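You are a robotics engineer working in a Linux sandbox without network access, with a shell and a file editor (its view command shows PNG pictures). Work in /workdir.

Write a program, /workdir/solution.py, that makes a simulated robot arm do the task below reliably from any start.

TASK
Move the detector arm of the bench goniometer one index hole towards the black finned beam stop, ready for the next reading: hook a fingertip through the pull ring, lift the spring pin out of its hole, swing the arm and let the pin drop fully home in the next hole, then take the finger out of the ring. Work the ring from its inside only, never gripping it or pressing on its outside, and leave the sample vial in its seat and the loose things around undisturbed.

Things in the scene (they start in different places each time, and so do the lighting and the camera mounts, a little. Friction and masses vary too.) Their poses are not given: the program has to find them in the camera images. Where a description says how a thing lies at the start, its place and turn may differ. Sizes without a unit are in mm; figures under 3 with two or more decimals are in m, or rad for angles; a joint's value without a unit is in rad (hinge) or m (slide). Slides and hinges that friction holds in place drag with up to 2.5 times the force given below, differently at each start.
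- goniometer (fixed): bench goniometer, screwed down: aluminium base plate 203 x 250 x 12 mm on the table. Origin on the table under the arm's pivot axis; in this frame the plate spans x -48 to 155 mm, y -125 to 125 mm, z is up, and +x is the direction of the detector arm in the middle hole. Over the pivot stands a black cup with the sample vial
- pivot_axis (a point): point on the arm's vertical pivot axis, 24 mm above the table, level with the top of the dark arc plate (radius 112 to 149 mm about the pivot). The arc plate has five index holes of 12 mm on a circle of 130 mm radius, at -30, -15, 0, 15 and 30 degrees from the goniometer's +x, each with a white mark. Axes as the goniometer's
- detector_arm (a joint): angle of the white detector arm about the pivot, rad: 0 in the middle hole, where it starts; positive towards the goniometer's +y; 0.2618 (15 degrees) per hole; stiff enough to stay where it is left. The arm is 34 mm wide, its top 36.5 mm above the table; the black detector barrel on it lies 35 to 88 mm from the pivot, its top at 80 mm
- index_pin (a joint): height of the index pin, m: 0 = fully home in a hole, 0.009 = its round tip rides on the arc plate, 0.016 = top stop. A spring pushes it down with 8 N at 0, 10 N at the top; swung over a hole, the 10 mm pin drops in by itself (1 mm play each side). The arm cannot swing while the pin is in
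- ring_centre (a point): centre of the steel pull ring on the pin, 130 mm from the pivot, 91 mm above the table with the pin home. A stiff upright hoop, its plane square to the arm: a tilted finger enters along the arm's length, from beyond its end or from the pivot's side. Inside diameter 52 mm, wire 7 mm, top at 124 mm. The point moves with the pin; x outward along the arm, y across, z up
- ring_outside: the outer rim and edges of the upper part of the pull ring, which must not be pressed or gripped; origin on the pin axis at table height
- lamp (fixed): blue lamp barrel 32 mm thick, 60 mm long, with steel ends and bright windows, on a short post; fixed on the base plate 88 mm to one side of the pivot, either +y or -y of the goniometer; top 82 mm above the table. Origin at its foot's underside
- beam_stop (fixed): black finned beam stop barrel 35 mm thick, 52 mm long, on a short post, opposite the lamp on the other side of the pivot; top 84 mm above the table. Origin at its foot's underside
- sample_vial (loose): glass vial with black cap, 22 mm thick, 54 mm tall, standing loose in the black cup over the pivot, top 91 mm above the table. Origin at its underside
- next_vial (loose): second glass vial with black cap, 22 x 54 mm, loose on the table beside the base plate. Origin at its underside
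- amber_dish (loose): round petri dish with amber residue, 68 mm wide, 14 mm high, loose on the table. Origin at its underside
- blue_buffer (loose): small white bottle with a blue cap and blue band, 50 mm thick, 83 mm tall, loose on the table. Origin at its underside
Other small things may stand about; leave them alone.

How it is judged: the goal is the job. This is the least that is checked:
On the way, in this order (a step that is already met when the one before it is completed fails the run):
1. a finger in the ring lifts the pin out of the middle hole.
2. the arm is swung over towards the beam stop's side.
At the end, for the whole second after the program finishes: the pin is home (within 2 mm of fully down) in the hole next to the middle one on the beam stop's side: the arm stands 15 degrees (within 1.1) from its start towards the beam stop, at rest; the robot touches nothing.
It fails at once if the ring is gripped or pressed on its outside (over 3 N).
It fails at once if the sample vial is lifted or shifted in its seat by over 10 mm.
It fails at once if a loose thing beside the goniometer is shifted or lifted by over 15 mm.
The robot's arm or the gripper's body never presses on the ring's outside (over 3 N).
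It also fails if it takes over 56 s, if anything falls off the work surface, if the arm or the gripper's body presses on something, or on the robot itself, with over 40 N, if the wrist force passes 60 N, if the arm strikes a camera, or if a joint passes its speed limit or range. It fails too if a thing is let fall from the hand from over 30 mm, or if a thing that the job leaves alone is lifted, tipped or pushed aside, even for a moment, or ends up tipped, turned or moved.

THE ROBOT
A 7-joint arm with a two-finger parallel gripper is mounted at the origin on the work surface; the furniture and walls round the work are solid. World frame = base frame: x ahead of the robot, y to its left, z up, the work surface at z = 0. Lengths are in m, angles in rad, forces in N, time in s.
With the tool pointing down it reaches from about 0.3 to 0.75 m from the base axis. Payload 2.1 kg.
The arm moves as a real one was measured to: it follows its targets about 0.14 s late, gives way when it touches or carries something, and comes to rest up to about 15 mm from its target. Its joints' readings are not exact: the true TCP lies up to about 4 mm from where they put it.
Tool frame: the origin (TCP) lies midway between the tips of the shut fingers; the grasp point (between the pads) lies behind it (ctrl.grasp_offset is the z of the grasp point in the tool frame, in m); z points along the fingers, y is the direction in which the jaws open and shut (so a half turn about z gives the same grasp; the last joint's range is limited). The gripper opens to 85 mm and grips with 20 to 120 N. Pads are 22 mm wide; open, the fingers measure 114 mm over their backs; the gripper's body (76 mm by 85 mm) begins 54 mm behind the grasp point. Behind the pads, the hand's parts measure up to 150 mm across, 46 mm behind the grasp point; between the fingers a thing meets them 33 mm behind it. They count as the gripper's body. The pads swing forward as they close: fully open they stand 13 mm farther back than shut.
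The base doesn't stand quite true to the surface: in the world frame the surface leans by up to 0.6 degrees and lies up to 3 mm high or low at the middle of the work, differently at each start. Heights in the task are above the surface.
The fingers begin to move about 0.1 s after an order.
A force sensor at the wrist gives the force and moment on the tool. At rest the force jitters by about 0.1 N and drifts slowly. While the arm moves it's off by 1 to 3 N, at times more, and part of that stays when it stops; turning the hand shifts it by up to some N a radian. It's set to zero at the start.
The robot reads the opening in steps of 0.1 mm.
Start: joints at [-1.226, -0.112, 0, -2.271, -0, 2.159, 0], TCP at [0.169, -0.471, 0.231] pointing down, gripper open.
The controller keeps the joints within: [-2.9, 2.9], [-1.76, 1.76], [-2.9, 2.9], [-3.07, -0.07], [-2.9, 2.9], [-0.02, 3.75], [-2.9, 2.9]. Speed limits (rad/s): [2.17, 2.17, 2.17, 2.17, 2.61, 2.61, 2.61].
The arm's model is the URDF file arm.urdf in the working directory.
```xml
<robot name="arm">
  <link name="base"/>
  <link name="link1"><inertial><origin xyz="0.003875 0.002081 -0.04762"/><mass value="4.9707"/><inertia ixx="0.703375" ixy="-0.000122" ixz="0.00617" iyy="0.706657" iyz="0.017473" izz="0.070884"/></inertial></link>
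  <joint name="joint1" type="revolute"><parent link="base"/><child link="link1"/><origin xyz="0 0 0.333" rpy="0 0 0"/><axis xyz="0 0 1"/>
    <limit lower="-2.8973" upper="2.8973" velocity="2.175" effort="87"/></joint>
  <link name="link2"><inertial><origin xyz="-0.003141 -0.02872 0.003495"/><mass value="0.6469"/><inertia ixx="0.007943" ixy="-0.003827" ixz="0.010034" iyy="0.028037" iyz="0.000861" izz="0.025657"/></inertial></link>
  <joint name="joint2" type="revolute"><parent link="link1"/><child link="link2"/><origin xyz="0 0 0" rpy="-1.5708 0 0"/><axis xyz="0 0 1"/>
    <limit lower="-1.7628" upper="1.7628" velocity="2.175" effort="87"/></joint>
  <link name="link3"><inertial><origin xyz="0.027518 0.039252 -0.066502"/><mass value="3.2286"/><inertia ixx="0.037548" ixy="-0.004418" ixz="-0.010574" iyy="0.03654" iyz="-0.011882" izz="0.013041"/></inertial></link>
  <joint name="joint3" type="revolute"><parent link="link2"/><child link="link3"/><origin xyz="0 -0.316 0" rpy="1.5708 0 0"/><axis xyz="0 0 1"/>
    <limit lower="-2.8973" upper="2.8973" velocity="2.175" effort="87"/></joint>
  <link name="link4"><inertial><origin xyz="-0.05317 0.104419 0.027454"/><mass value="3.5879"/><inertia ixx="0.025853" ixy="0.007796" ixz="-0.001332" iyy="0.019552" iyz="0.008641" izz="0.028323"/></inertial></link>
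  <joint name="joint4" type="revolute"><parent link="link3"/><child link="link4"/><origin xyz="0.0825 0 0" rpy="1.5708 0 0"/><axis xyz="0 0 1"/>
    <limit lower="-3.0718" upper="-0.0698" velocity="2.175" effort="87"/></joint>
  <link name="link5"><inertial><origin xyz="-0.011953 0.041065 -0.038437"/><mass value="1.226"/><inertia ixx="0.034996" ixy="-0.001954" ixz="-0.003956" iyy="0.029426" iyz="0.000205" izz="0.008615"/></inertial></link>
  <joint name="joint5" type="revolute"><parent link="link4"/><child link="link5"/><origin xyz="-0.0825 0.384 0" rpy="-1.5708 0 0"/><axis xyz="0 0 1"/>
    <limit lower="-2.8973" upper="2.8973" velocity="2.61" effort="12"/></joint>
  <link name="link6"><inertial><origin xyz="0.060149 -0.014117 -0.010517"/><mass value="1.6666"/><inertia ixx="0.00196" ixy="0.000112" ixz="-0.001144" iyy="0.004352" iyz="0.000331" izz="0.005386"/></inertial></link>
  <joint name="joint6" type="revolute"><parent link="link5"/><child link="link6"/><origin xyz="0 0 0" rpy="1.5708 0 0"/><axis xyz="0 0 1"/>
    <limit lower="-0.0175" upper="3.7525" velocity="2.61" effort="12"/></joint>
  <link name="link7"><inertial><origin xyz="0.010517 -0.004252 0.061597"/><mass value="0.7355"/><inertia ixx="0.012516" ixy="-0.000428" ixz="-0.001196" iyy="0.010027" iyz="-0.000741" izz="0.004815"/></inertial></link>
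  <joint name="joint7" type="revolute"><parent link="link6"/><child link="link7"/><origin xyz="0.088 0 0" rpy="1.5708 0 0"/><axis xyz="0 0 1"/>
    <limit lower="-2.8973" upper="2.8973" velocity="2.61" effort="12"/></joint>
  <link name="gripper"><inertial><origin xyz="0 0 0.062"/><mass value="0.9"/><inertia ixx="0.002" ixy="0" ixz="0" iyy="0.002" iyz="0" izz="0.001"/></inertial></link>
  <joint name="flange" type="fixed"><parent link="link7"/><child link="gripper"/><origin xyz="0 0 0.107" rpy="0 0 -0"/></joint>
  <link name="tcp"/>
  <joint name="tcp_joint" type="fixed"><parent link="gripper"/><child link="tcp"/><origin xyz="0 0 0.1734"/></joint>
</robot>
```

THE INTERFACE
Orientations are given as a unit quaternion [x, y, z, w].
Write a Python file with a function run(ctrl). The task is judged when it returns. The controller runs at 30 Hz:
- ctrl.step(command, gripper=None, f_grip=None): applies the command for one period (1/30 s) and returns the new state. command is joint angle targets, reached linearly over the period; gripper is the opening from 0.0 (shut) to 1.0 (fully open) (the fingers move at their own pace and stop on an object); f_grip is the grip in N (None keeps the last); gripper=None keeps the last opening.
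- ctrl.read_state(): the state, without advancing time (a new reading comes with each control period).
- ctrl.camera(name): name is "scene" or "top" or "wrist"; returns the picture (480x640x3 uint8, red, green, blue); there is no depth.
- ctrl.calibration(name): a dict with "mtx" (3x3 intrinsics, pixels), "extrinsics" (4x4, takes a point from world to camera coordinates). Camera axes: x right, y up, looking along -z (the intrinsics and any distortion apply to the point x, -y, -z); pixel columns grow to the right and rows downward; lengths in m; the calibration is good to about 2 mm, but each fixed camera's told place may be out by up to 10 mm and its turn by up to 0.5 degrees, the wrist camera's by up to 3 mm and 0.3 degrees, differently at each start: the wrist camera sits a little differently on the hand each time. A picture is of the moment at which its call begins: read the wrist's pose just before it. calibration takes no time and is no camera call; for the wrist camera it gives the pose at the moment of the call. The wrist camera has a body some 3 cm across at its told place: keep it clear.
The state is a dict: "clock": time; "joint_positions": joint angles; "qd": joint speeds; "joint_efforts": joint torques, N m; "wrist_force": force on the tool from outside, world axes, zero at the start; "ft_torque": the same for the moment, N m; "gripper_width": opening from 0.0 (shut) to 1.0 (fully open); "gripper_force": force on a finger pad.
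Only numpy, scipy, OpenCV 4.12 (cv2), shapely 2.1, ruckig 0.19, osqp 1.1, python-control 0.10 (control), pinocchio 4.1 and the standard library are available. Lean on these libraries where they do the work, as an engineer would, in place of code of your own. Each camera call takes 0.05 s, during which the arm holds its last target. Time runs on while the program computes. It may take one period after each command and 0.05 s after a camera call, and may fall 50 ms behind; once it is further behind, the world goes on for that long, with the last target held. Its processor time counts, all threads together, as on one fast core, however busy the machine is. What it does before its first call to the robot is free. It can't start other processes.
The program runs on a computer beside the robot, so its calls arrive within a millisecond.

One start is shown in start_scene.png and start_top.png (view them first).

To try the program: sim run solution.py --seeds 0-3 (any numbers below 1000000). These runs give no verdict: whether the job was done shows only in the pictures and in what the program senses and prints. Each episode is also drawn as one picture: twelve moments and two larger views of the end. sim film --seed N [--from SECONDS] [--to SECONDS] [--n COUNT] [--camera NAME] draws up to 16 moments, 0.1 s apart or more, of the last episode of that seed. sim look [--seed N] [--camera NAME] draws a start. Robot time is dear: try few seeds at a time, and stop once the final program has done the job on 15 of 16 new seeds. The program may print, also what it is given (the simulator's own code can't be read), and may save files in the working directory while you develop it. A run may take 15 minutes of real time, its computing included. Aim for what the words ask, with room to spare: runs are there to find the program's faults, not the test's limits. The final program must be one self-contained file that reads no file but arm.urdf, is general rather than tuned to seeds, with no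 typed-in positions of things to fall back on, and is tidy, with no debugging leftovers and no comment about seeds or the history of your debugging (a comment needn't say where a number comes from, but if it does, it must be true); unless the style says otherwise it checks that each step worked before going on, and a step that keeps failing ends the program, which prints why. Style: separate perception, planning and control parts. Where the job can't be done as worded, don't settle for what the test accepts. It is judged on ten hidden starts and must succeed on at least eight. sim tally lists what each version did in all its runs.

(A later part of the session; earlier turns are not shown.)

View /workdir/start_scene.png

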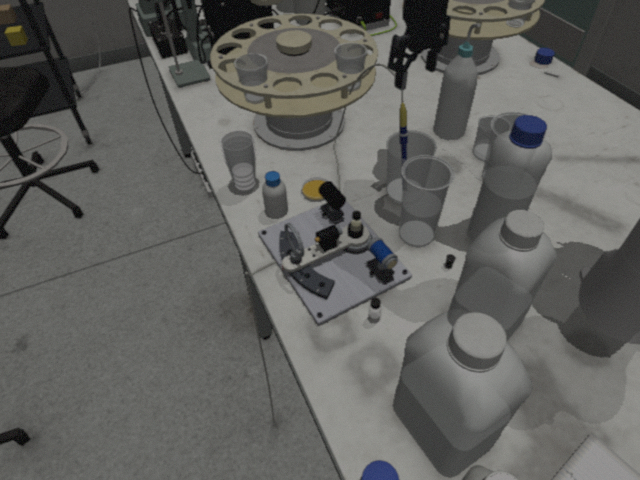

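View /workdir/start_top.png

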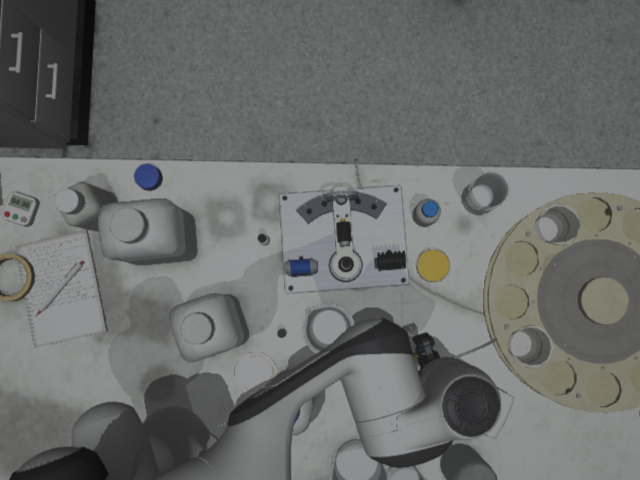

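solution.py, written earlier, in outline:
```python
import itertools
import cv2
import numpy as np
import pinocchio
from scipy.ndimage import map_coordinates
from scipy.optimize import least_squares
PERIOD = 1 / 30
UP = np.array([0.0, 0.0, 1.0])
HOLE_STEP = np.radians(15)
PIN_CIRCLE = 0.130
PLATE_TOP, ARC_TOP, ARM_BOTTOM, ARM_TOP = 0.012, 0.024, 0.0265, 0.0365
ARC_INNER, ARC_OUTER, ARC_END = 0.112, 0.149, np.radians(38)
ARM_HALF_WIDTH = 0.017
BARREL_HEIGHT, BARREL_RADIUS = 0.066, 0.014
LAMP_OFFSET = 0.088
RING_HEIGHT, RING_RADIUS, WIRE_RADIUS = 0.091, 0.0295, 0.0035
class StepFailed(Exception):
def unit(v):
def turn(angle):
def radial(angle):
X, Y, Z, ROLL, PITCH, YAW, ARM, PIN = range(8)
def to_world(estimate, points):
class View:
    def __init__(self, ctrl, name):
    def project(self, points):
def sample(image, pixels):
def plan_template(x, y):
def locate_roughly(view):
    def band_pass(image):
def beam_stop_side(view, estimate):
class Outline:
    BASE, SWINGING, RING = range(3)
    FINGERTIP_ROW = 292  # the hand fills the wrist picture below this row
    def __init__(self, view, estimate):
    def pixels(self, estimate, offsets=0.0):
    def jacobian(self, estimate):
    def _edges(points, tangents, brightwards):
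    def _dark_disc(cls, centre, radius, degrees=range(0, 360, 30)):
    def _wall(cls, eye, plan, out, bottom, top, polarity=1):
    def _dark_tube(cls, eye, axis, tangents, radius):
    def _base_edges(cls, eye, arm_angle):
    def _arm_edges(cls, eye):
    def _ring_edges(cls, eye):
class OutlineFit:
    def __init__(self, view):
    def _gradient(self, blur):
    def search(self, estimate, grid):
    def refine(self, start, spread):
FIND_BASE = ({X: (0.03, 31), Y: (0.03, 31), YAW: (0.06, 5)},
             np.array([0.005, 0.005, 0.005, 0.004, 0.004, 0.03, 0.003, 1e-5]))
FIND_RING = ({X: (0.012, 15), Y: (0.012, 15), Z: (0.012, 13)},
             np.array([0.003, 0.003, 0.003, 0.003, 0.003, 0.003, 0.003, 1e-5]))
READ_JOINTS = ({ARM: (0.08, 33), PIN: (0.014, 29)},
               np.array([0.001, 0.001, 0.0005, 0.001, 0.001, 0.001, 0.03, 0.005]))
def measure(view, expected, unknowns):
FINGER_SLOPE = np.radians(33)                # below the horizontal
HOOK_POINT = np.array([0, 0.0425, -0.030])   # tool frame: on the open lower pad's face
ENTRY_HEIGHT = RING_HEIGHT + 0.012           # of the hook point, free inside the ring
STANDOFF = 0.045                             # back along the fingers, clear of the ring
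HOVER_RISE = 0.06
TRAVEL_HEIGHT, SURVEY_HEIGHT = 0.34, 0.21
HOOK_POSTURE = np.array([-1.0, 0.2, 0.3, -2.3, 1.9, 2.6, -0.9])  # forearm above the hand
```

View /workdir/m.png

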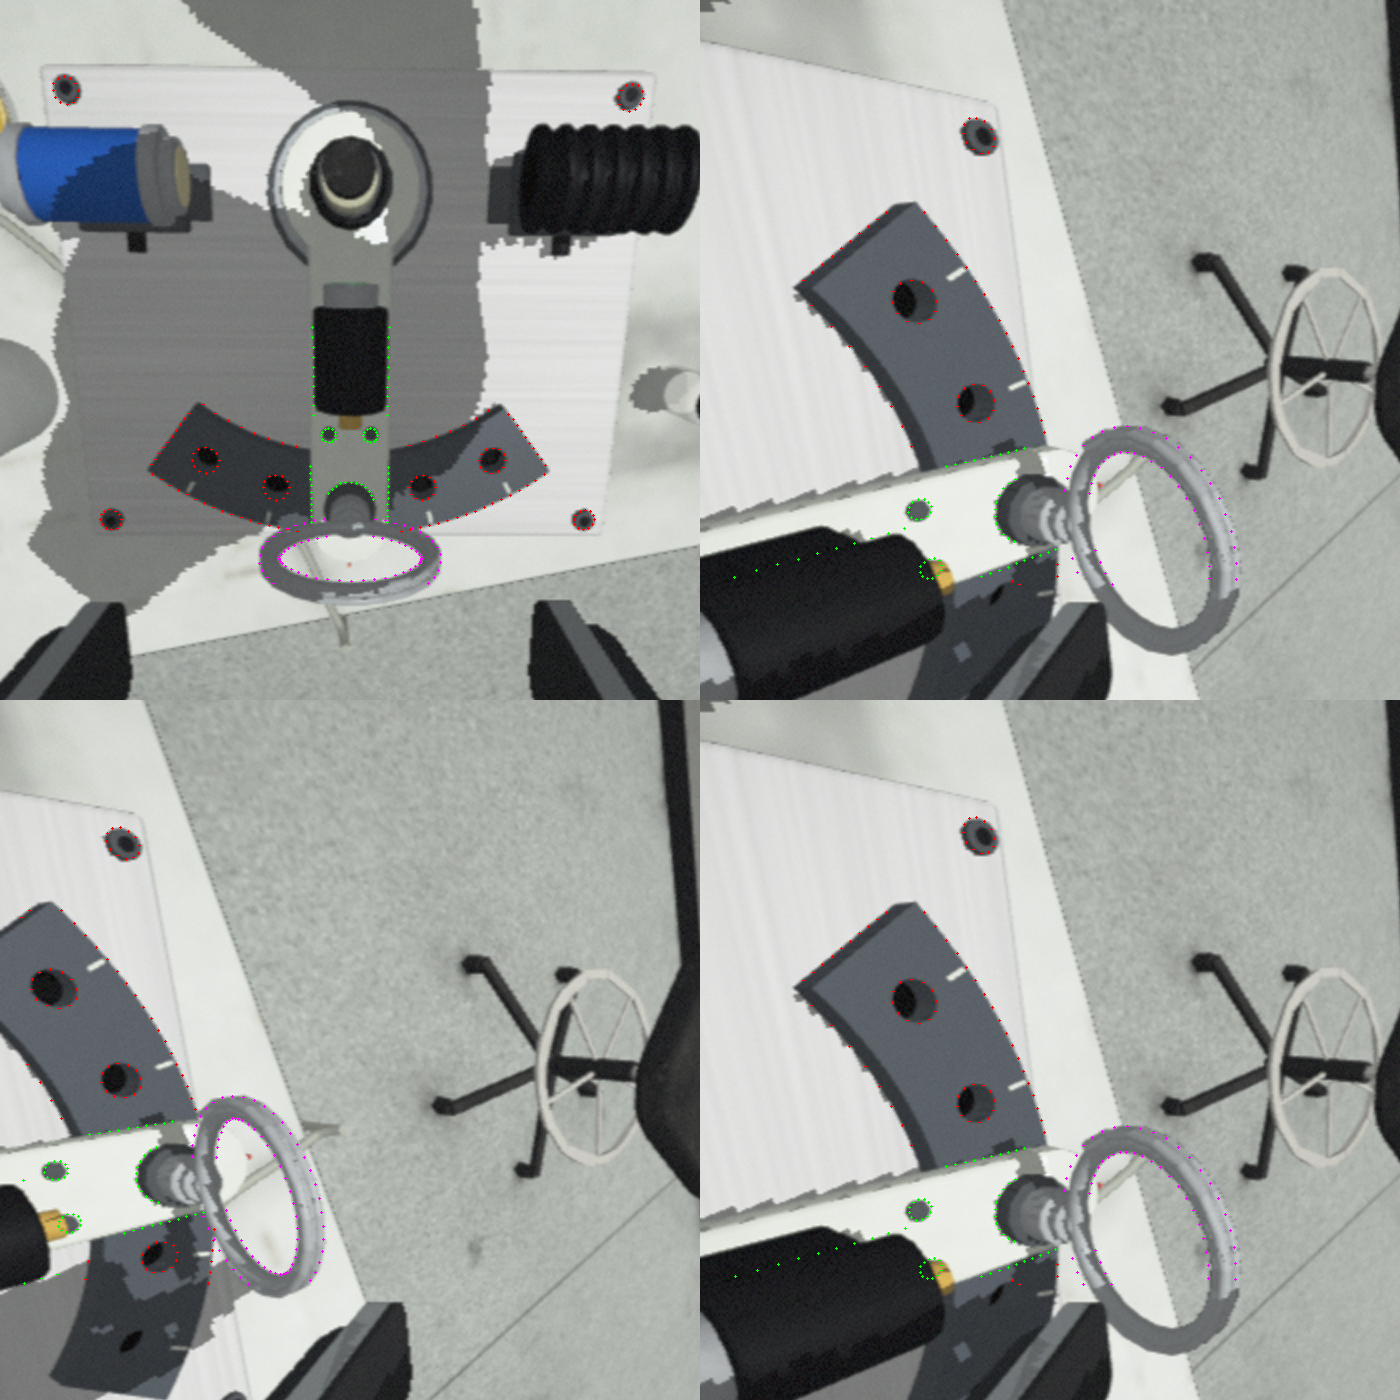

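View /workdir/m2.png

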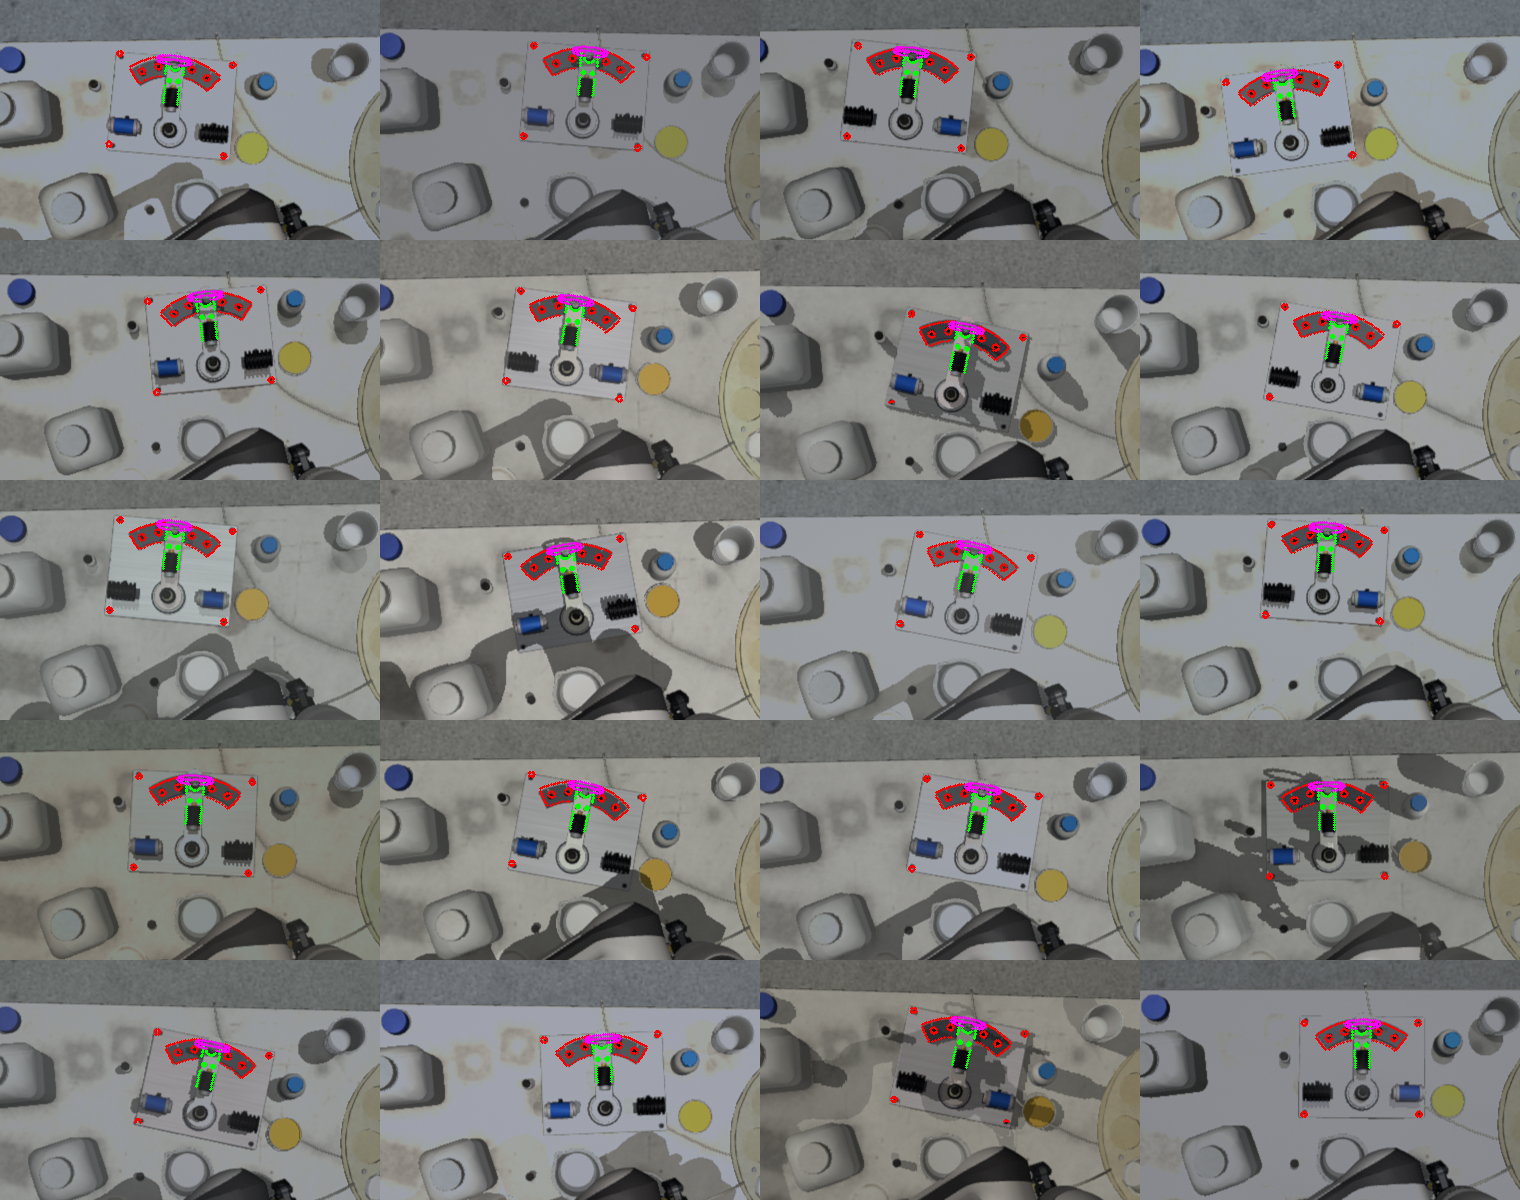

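```bash
cd /workdir; sed -i 's/FRICTION = np.array(.*/FRICTION = np.array([0.25, 1.3, 0.45, 0.95, 0.85, 0.3, 0.4])/' solution.py
cat > tp.py <<'E'
from solution import *
import solution as S
np.set_printoptions(precision=3,suppress=True,linewidth=200)
pl=Planner();q0=np.array([-1.226, -0.112, 0, -2.271, -0, 2.159, 0])
OBS={'big':(.41,.05,.075,.22),'bigcap':(.41,.034,.035,.28),'mid':(.24,-.084,.07,.21),'midcap':(.24,-.084,.03,.26),'blue':(.1,-.245,.05,.275),'beaker':(.24,-.30,.05,.18),'car':(.29,-.76,.19,.23),'wash':(.03,-.55,.04,.25)}
def spheres(q):
    T=pl.tool_pose(q);o=pl.data.oMi
    return [('cam',T.act(np.array([-.075,0,-.145])),.03),('f1',T.act(np.array([0,.05,-.02])),.015),('f2',T.act(np.array([0,-.05,-.02])),.015),('k',T.act(np.array([0,.055,-.075])),.025),('body',T.act(np.array([0,0,-.12])),.048),('fl',T.act(np.array([0,0,-.19])),.055),('j7',o[7].translation,.06),('j7b',o[7].act(np.array([0,0,-.03])),.055),('j5',o[5].translation,.065),('j5b',o[5].act(np.array([0,.08,0])),.055),('fa',o[5].act(np.array([0,.06,-.12])),.06)]
for x,y,yaw,s in itertools.product([.34,.42],[-.18,-.35],[-.26,.26],[1,-1]):
    e=np.array([x,y,0,0,0,yaw,0,0]);P=[[q0]];T=pl.tool_pose(q0);T.translation[2]=TRAVEL_HEIGHT
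    try:
        for pose,du in((T,1),(survey_pose(e,TRAVEL_HEIGHT),2.2),(survey_pose(e,SURVEY_HEIGHT),1.1)):P.append(pl.straight_path(P[-1][-1],pose,du))
        h=np.array([0,ENTRY_HEIGHT+HOVER_RISE,STANDOFF]);P.append(pl.joint_path(P[-1][-1],pl.posture(hook_pose(e,*h),HOOK_POSTURE)))
        a=s*.29
        for g,du in[([0,ENTRY_HEIGHT,STANDOFF],1.2),([0,ENTRY_HEIGHT,0],1.8),([0,.128,0],2),([a,.128,0],2.6),([a,ENTRY_HEIGHT,0],2),([a,ENTRY_HEIGHT,STANDOFF],1.5),([a,ENTRY_HEIGHT+.06,STANDOFF],1)]:
            P.append(pl.pose_path(P[-1][-1],[hook_pose(e,*(h+(g-h)*u)) for u in minimum_jerk(du)]));h=np.array(g)
    except StepFailed as f: print('FAIL',f,len(P))
    Q=np.vstack(P[2:]);c=min((round(np.hypot(max(np.hypot(*(p[:2]-o[:2]))-o[2],0),max(p[2]-o[3],0))-r,3).item(),n,k,i) for i,q in enumerate(Q[::3]) for n,p,r in spheres(q) for k,o in OBS.items())
    print(x,y,yaw,s,Q[-1],'lim',np.minimum(Q-pl.lower,pl.upper-Q).min().round(2),'v',(abs(np.diff(Q,axis=0)).max()*30).round(2),'swing',abs(P[8][-1]-P[8][0]).max().round(2) if len(P)>8 else 0,'T',len(P[4])//30,'minz',min(min(spheres(q)[k][1][2] for k in(1,2,3)) for q in P[4]).round(3),c)
class Sim:
    def __init__(s,q,fr,dl):
        s.m=pl.model;s.d=s.m.createData();s.q=q.copy();s.v=q*0;s.c=q.copy();s.fr=np.array([.25,1.37,.5,1,.85,.38,.4])*fr;s.buf=[q.copy()]*dl
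    def read_state(s): return dict(joint_positions=s.q.copy(),qd=s.v+np.random.randn(7)*.0015,wrist_force=np.zeros(3))
    def step(s,c,gripper):
        for i in range(33):
            s.buf.append(s.c+(c-s.c)*(i+1)/33);t=s.buf.pop(0);J=pl.jacobian(s.q,'gripper')
            tau=(Servo.JOINT_STIFFNESS+J.T*Servo.FLANGE_STIFFNESS@J)@(t-s.q)-(Servo.JOINT_DAMPING+J.T*Servo.FLANGE_DAMPING@J)@s.v-[.2,-.87,-.3,.65,0,0,0]
            M=pinocchio.crba(s.m,s.d,s.q)+np.diag([.3,.25,.1,.1,.05,.07,.035]);b=M@s.v+tau*.001;v=s.v.copy()
            for _ in range(4):
                for j in range(7):
                    r=b[j]-M[j]@v+M[j,j]*v[j];v[j]=np.sign(r)*max(abs(r)-s.fr[j]*.001,0)/M[j,j]
            s.v=v;s.q=s.q+v*.001
        s.c=c;return s.read_state()
for fr,dl in[(1,17),(.6,17),(1.4,17),(1,45)]:
    sv=Servo(Sim(P[4][0],fr,dl),pl);o=[]
    for p in P[4:10]:
        E=[]
        for q in list(p)+[p[-1]]*15: sv.follow([q],9);E.append(np.linalg.norm(sv.hook_error())*1e3)
        o.append([max(E),max(E[-8:])])
    print(fr,dl,np.array(o).T.round(1).tolist(),abs(sv.state['qd']).max())
E
OMP_NUM_THREADS=1 python tp.py
```

```text
FAIL the arm cannot follow the planned path 6
0.34 -0.18 -0.26 1 [-1.1   -0.088  0.655 -2.662  2.73   2.662 -1.258] lim 0.05 v 1.4 swing 0 T 3 minz 0.176 (-0.002, 'j7', 'midcap', 78)
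FAIL the arm cannot follow the planned path 6
0.34 -0.18 -0.26 -1 [-1.1   -0.088  0.655 -2.662  2.73   2.662 -1.258] lim 0.05 v 1.4 swing 0 T 3 minz 0.176 (-0.002, 'j7', 'midcap', 78)
0.34 -0.18 0.26 1 [-0.88  -0.284  0.314 -2.743  1.552  2.211 -0.744] lim 0.2 v 1.4 swing 0.32 T 2 minz 0.176 (-0.012, 'cam', 'mid', 167)
0.34 -0.18 0.26 -1 [-0.778 -0.274  0.366 -2.713  2.207  2.659 -0.833] lim 0.2 v 1.4 swing 0.37 T 2 minz 0.176 (0.005, 'cam', 'mid', 68)
0.34 -0.35 -0.26 1 [-1.07   0.01   0.266 -2.433  1.699  2.467 -0.706] lim 0.5 v 1.4 swing 0.37 T 2 minz 0.176 (0.028, 'fl', 'beaker', 73)
0.34 -0.35 -0.26 -1 [-0.91   0.062  0.175 -2.311  2.531  2.88  -1.087] lim 0.08 v 1.4 swing 0.45 T 2 minz 0.176 (0.027, 'fl', 'beaker', 171)
0.34 -0.35 0.26 1 [-1.106  0.053  0.195 -2.373  1.229  2.068 -0.735] lim 0.53 v 1.4 swing 0.27 T 2 minz 0.176 (0.025, 'cam', 'beaker', 163)
0.34 -0.35 0.26 -1 [-1.043  0.01   0.253 -2.43   1.763  2.514 -0.716] lim 0.52 v 1.4 swing 0.31 T 2 minz 0.176 (0.028, 'fl', 'beaker', 162)
FAIL the arm cannot follow the planned path 5
0.42 -0.18 -0.26 1 [-0.84  -0.01   0.481 -2.385  2.777  2.899 -1.267] lim 0.0 v 1.4 swing 0 T 3 minz 0.176 (0.07, 'j7', 'midcap', 70)
FAIL the arm cannot follow the planned path 5
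0.42 -0.18 -0.26 -1 [-0.84  -0.01   0.481 -2.385  2.777  2.899 -1.267] lim 0.0 v 1.4 swing 0 T 3 minz 0.176 (0.07, 'j7', 'midcap', 70)
0.42 -0.18 0.26 1 [-0.875 -0.076  0.429 -2.528  1.603  2.335 -0.718] lim 0.42 v 1.4 swing 0.34 T 2 minz 0.176 (0.033, 'cam', 'big', 132)
0.42 -0.18 0.26 -1 [-0.767 -0.042  0.432 -2.456  2.315  2.777 -0.934] lim 0.21 v 1.4 swing 0.43 T 2 minz 0.176 (0.043, 'j7b', 'midcap', 169)
0.42 -0.35 -0.26 1 [-0.998  0.168  0.335 -2.238  1.736  2.601 -0.668] lim 0.44 v 1.4 swing 0.41 T 3 minz 0.176 (0.063, 'j7', 'beaker', 86)
0.42 -0.35 -0.26 -1 [-0.619  0.227 -0.021 -2.076  2.676  2.969 -1.156] lim 0.05 v 1.4 swing 0.44 T 3 minz 0.176 (0.063, 'j7', 'beaker', 86)
0.42 -0.35 0.26 1 [-1.026  0.19   0.257 -2.206  1.265  2.173 -0.655] lim 0.71 v 1.39 swing 0.27 T 2 minz 0.176 (0.071, 'j7', 'beaker', 80)
0.42 -0.35 0.26 -1 [-0.966  0.171  0.315 -2.23   1.805  2.647 -0.686] lim 0.71 v 1.39 swing 0.32 T 2 minz 0.176 (0.065, 'j7', 'beaker', 157)
1 17 [[1.5, 4.7, 2.4, 1.9, 2.3, 0.7], [0.4, 0.3, 0.3, 0.6, 0.6, 0.5]] 0.00267104595390671
0.6 17 [[1.1, 2.9, 1.0, 0.7, 0.9, 0.5], [0.5, 1.0, 0.3, 0.5, 0.5, 0.5]] 0.004257375861656521
1.4 17 [[2.5, 6.6, 3.2, 3.3, 3.5, 0.7], [0.4, 1.2, 0.4, 0.8, 0.7, 0.5]] 0.0011553651742259878
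1 45 [[1.9, 6.1, 2.4, 2.0, 2.3, 1.0], [0.8, 0.6, 0.2, 0.5, 0.5, 0.4]] 0.0029486587828341194
```

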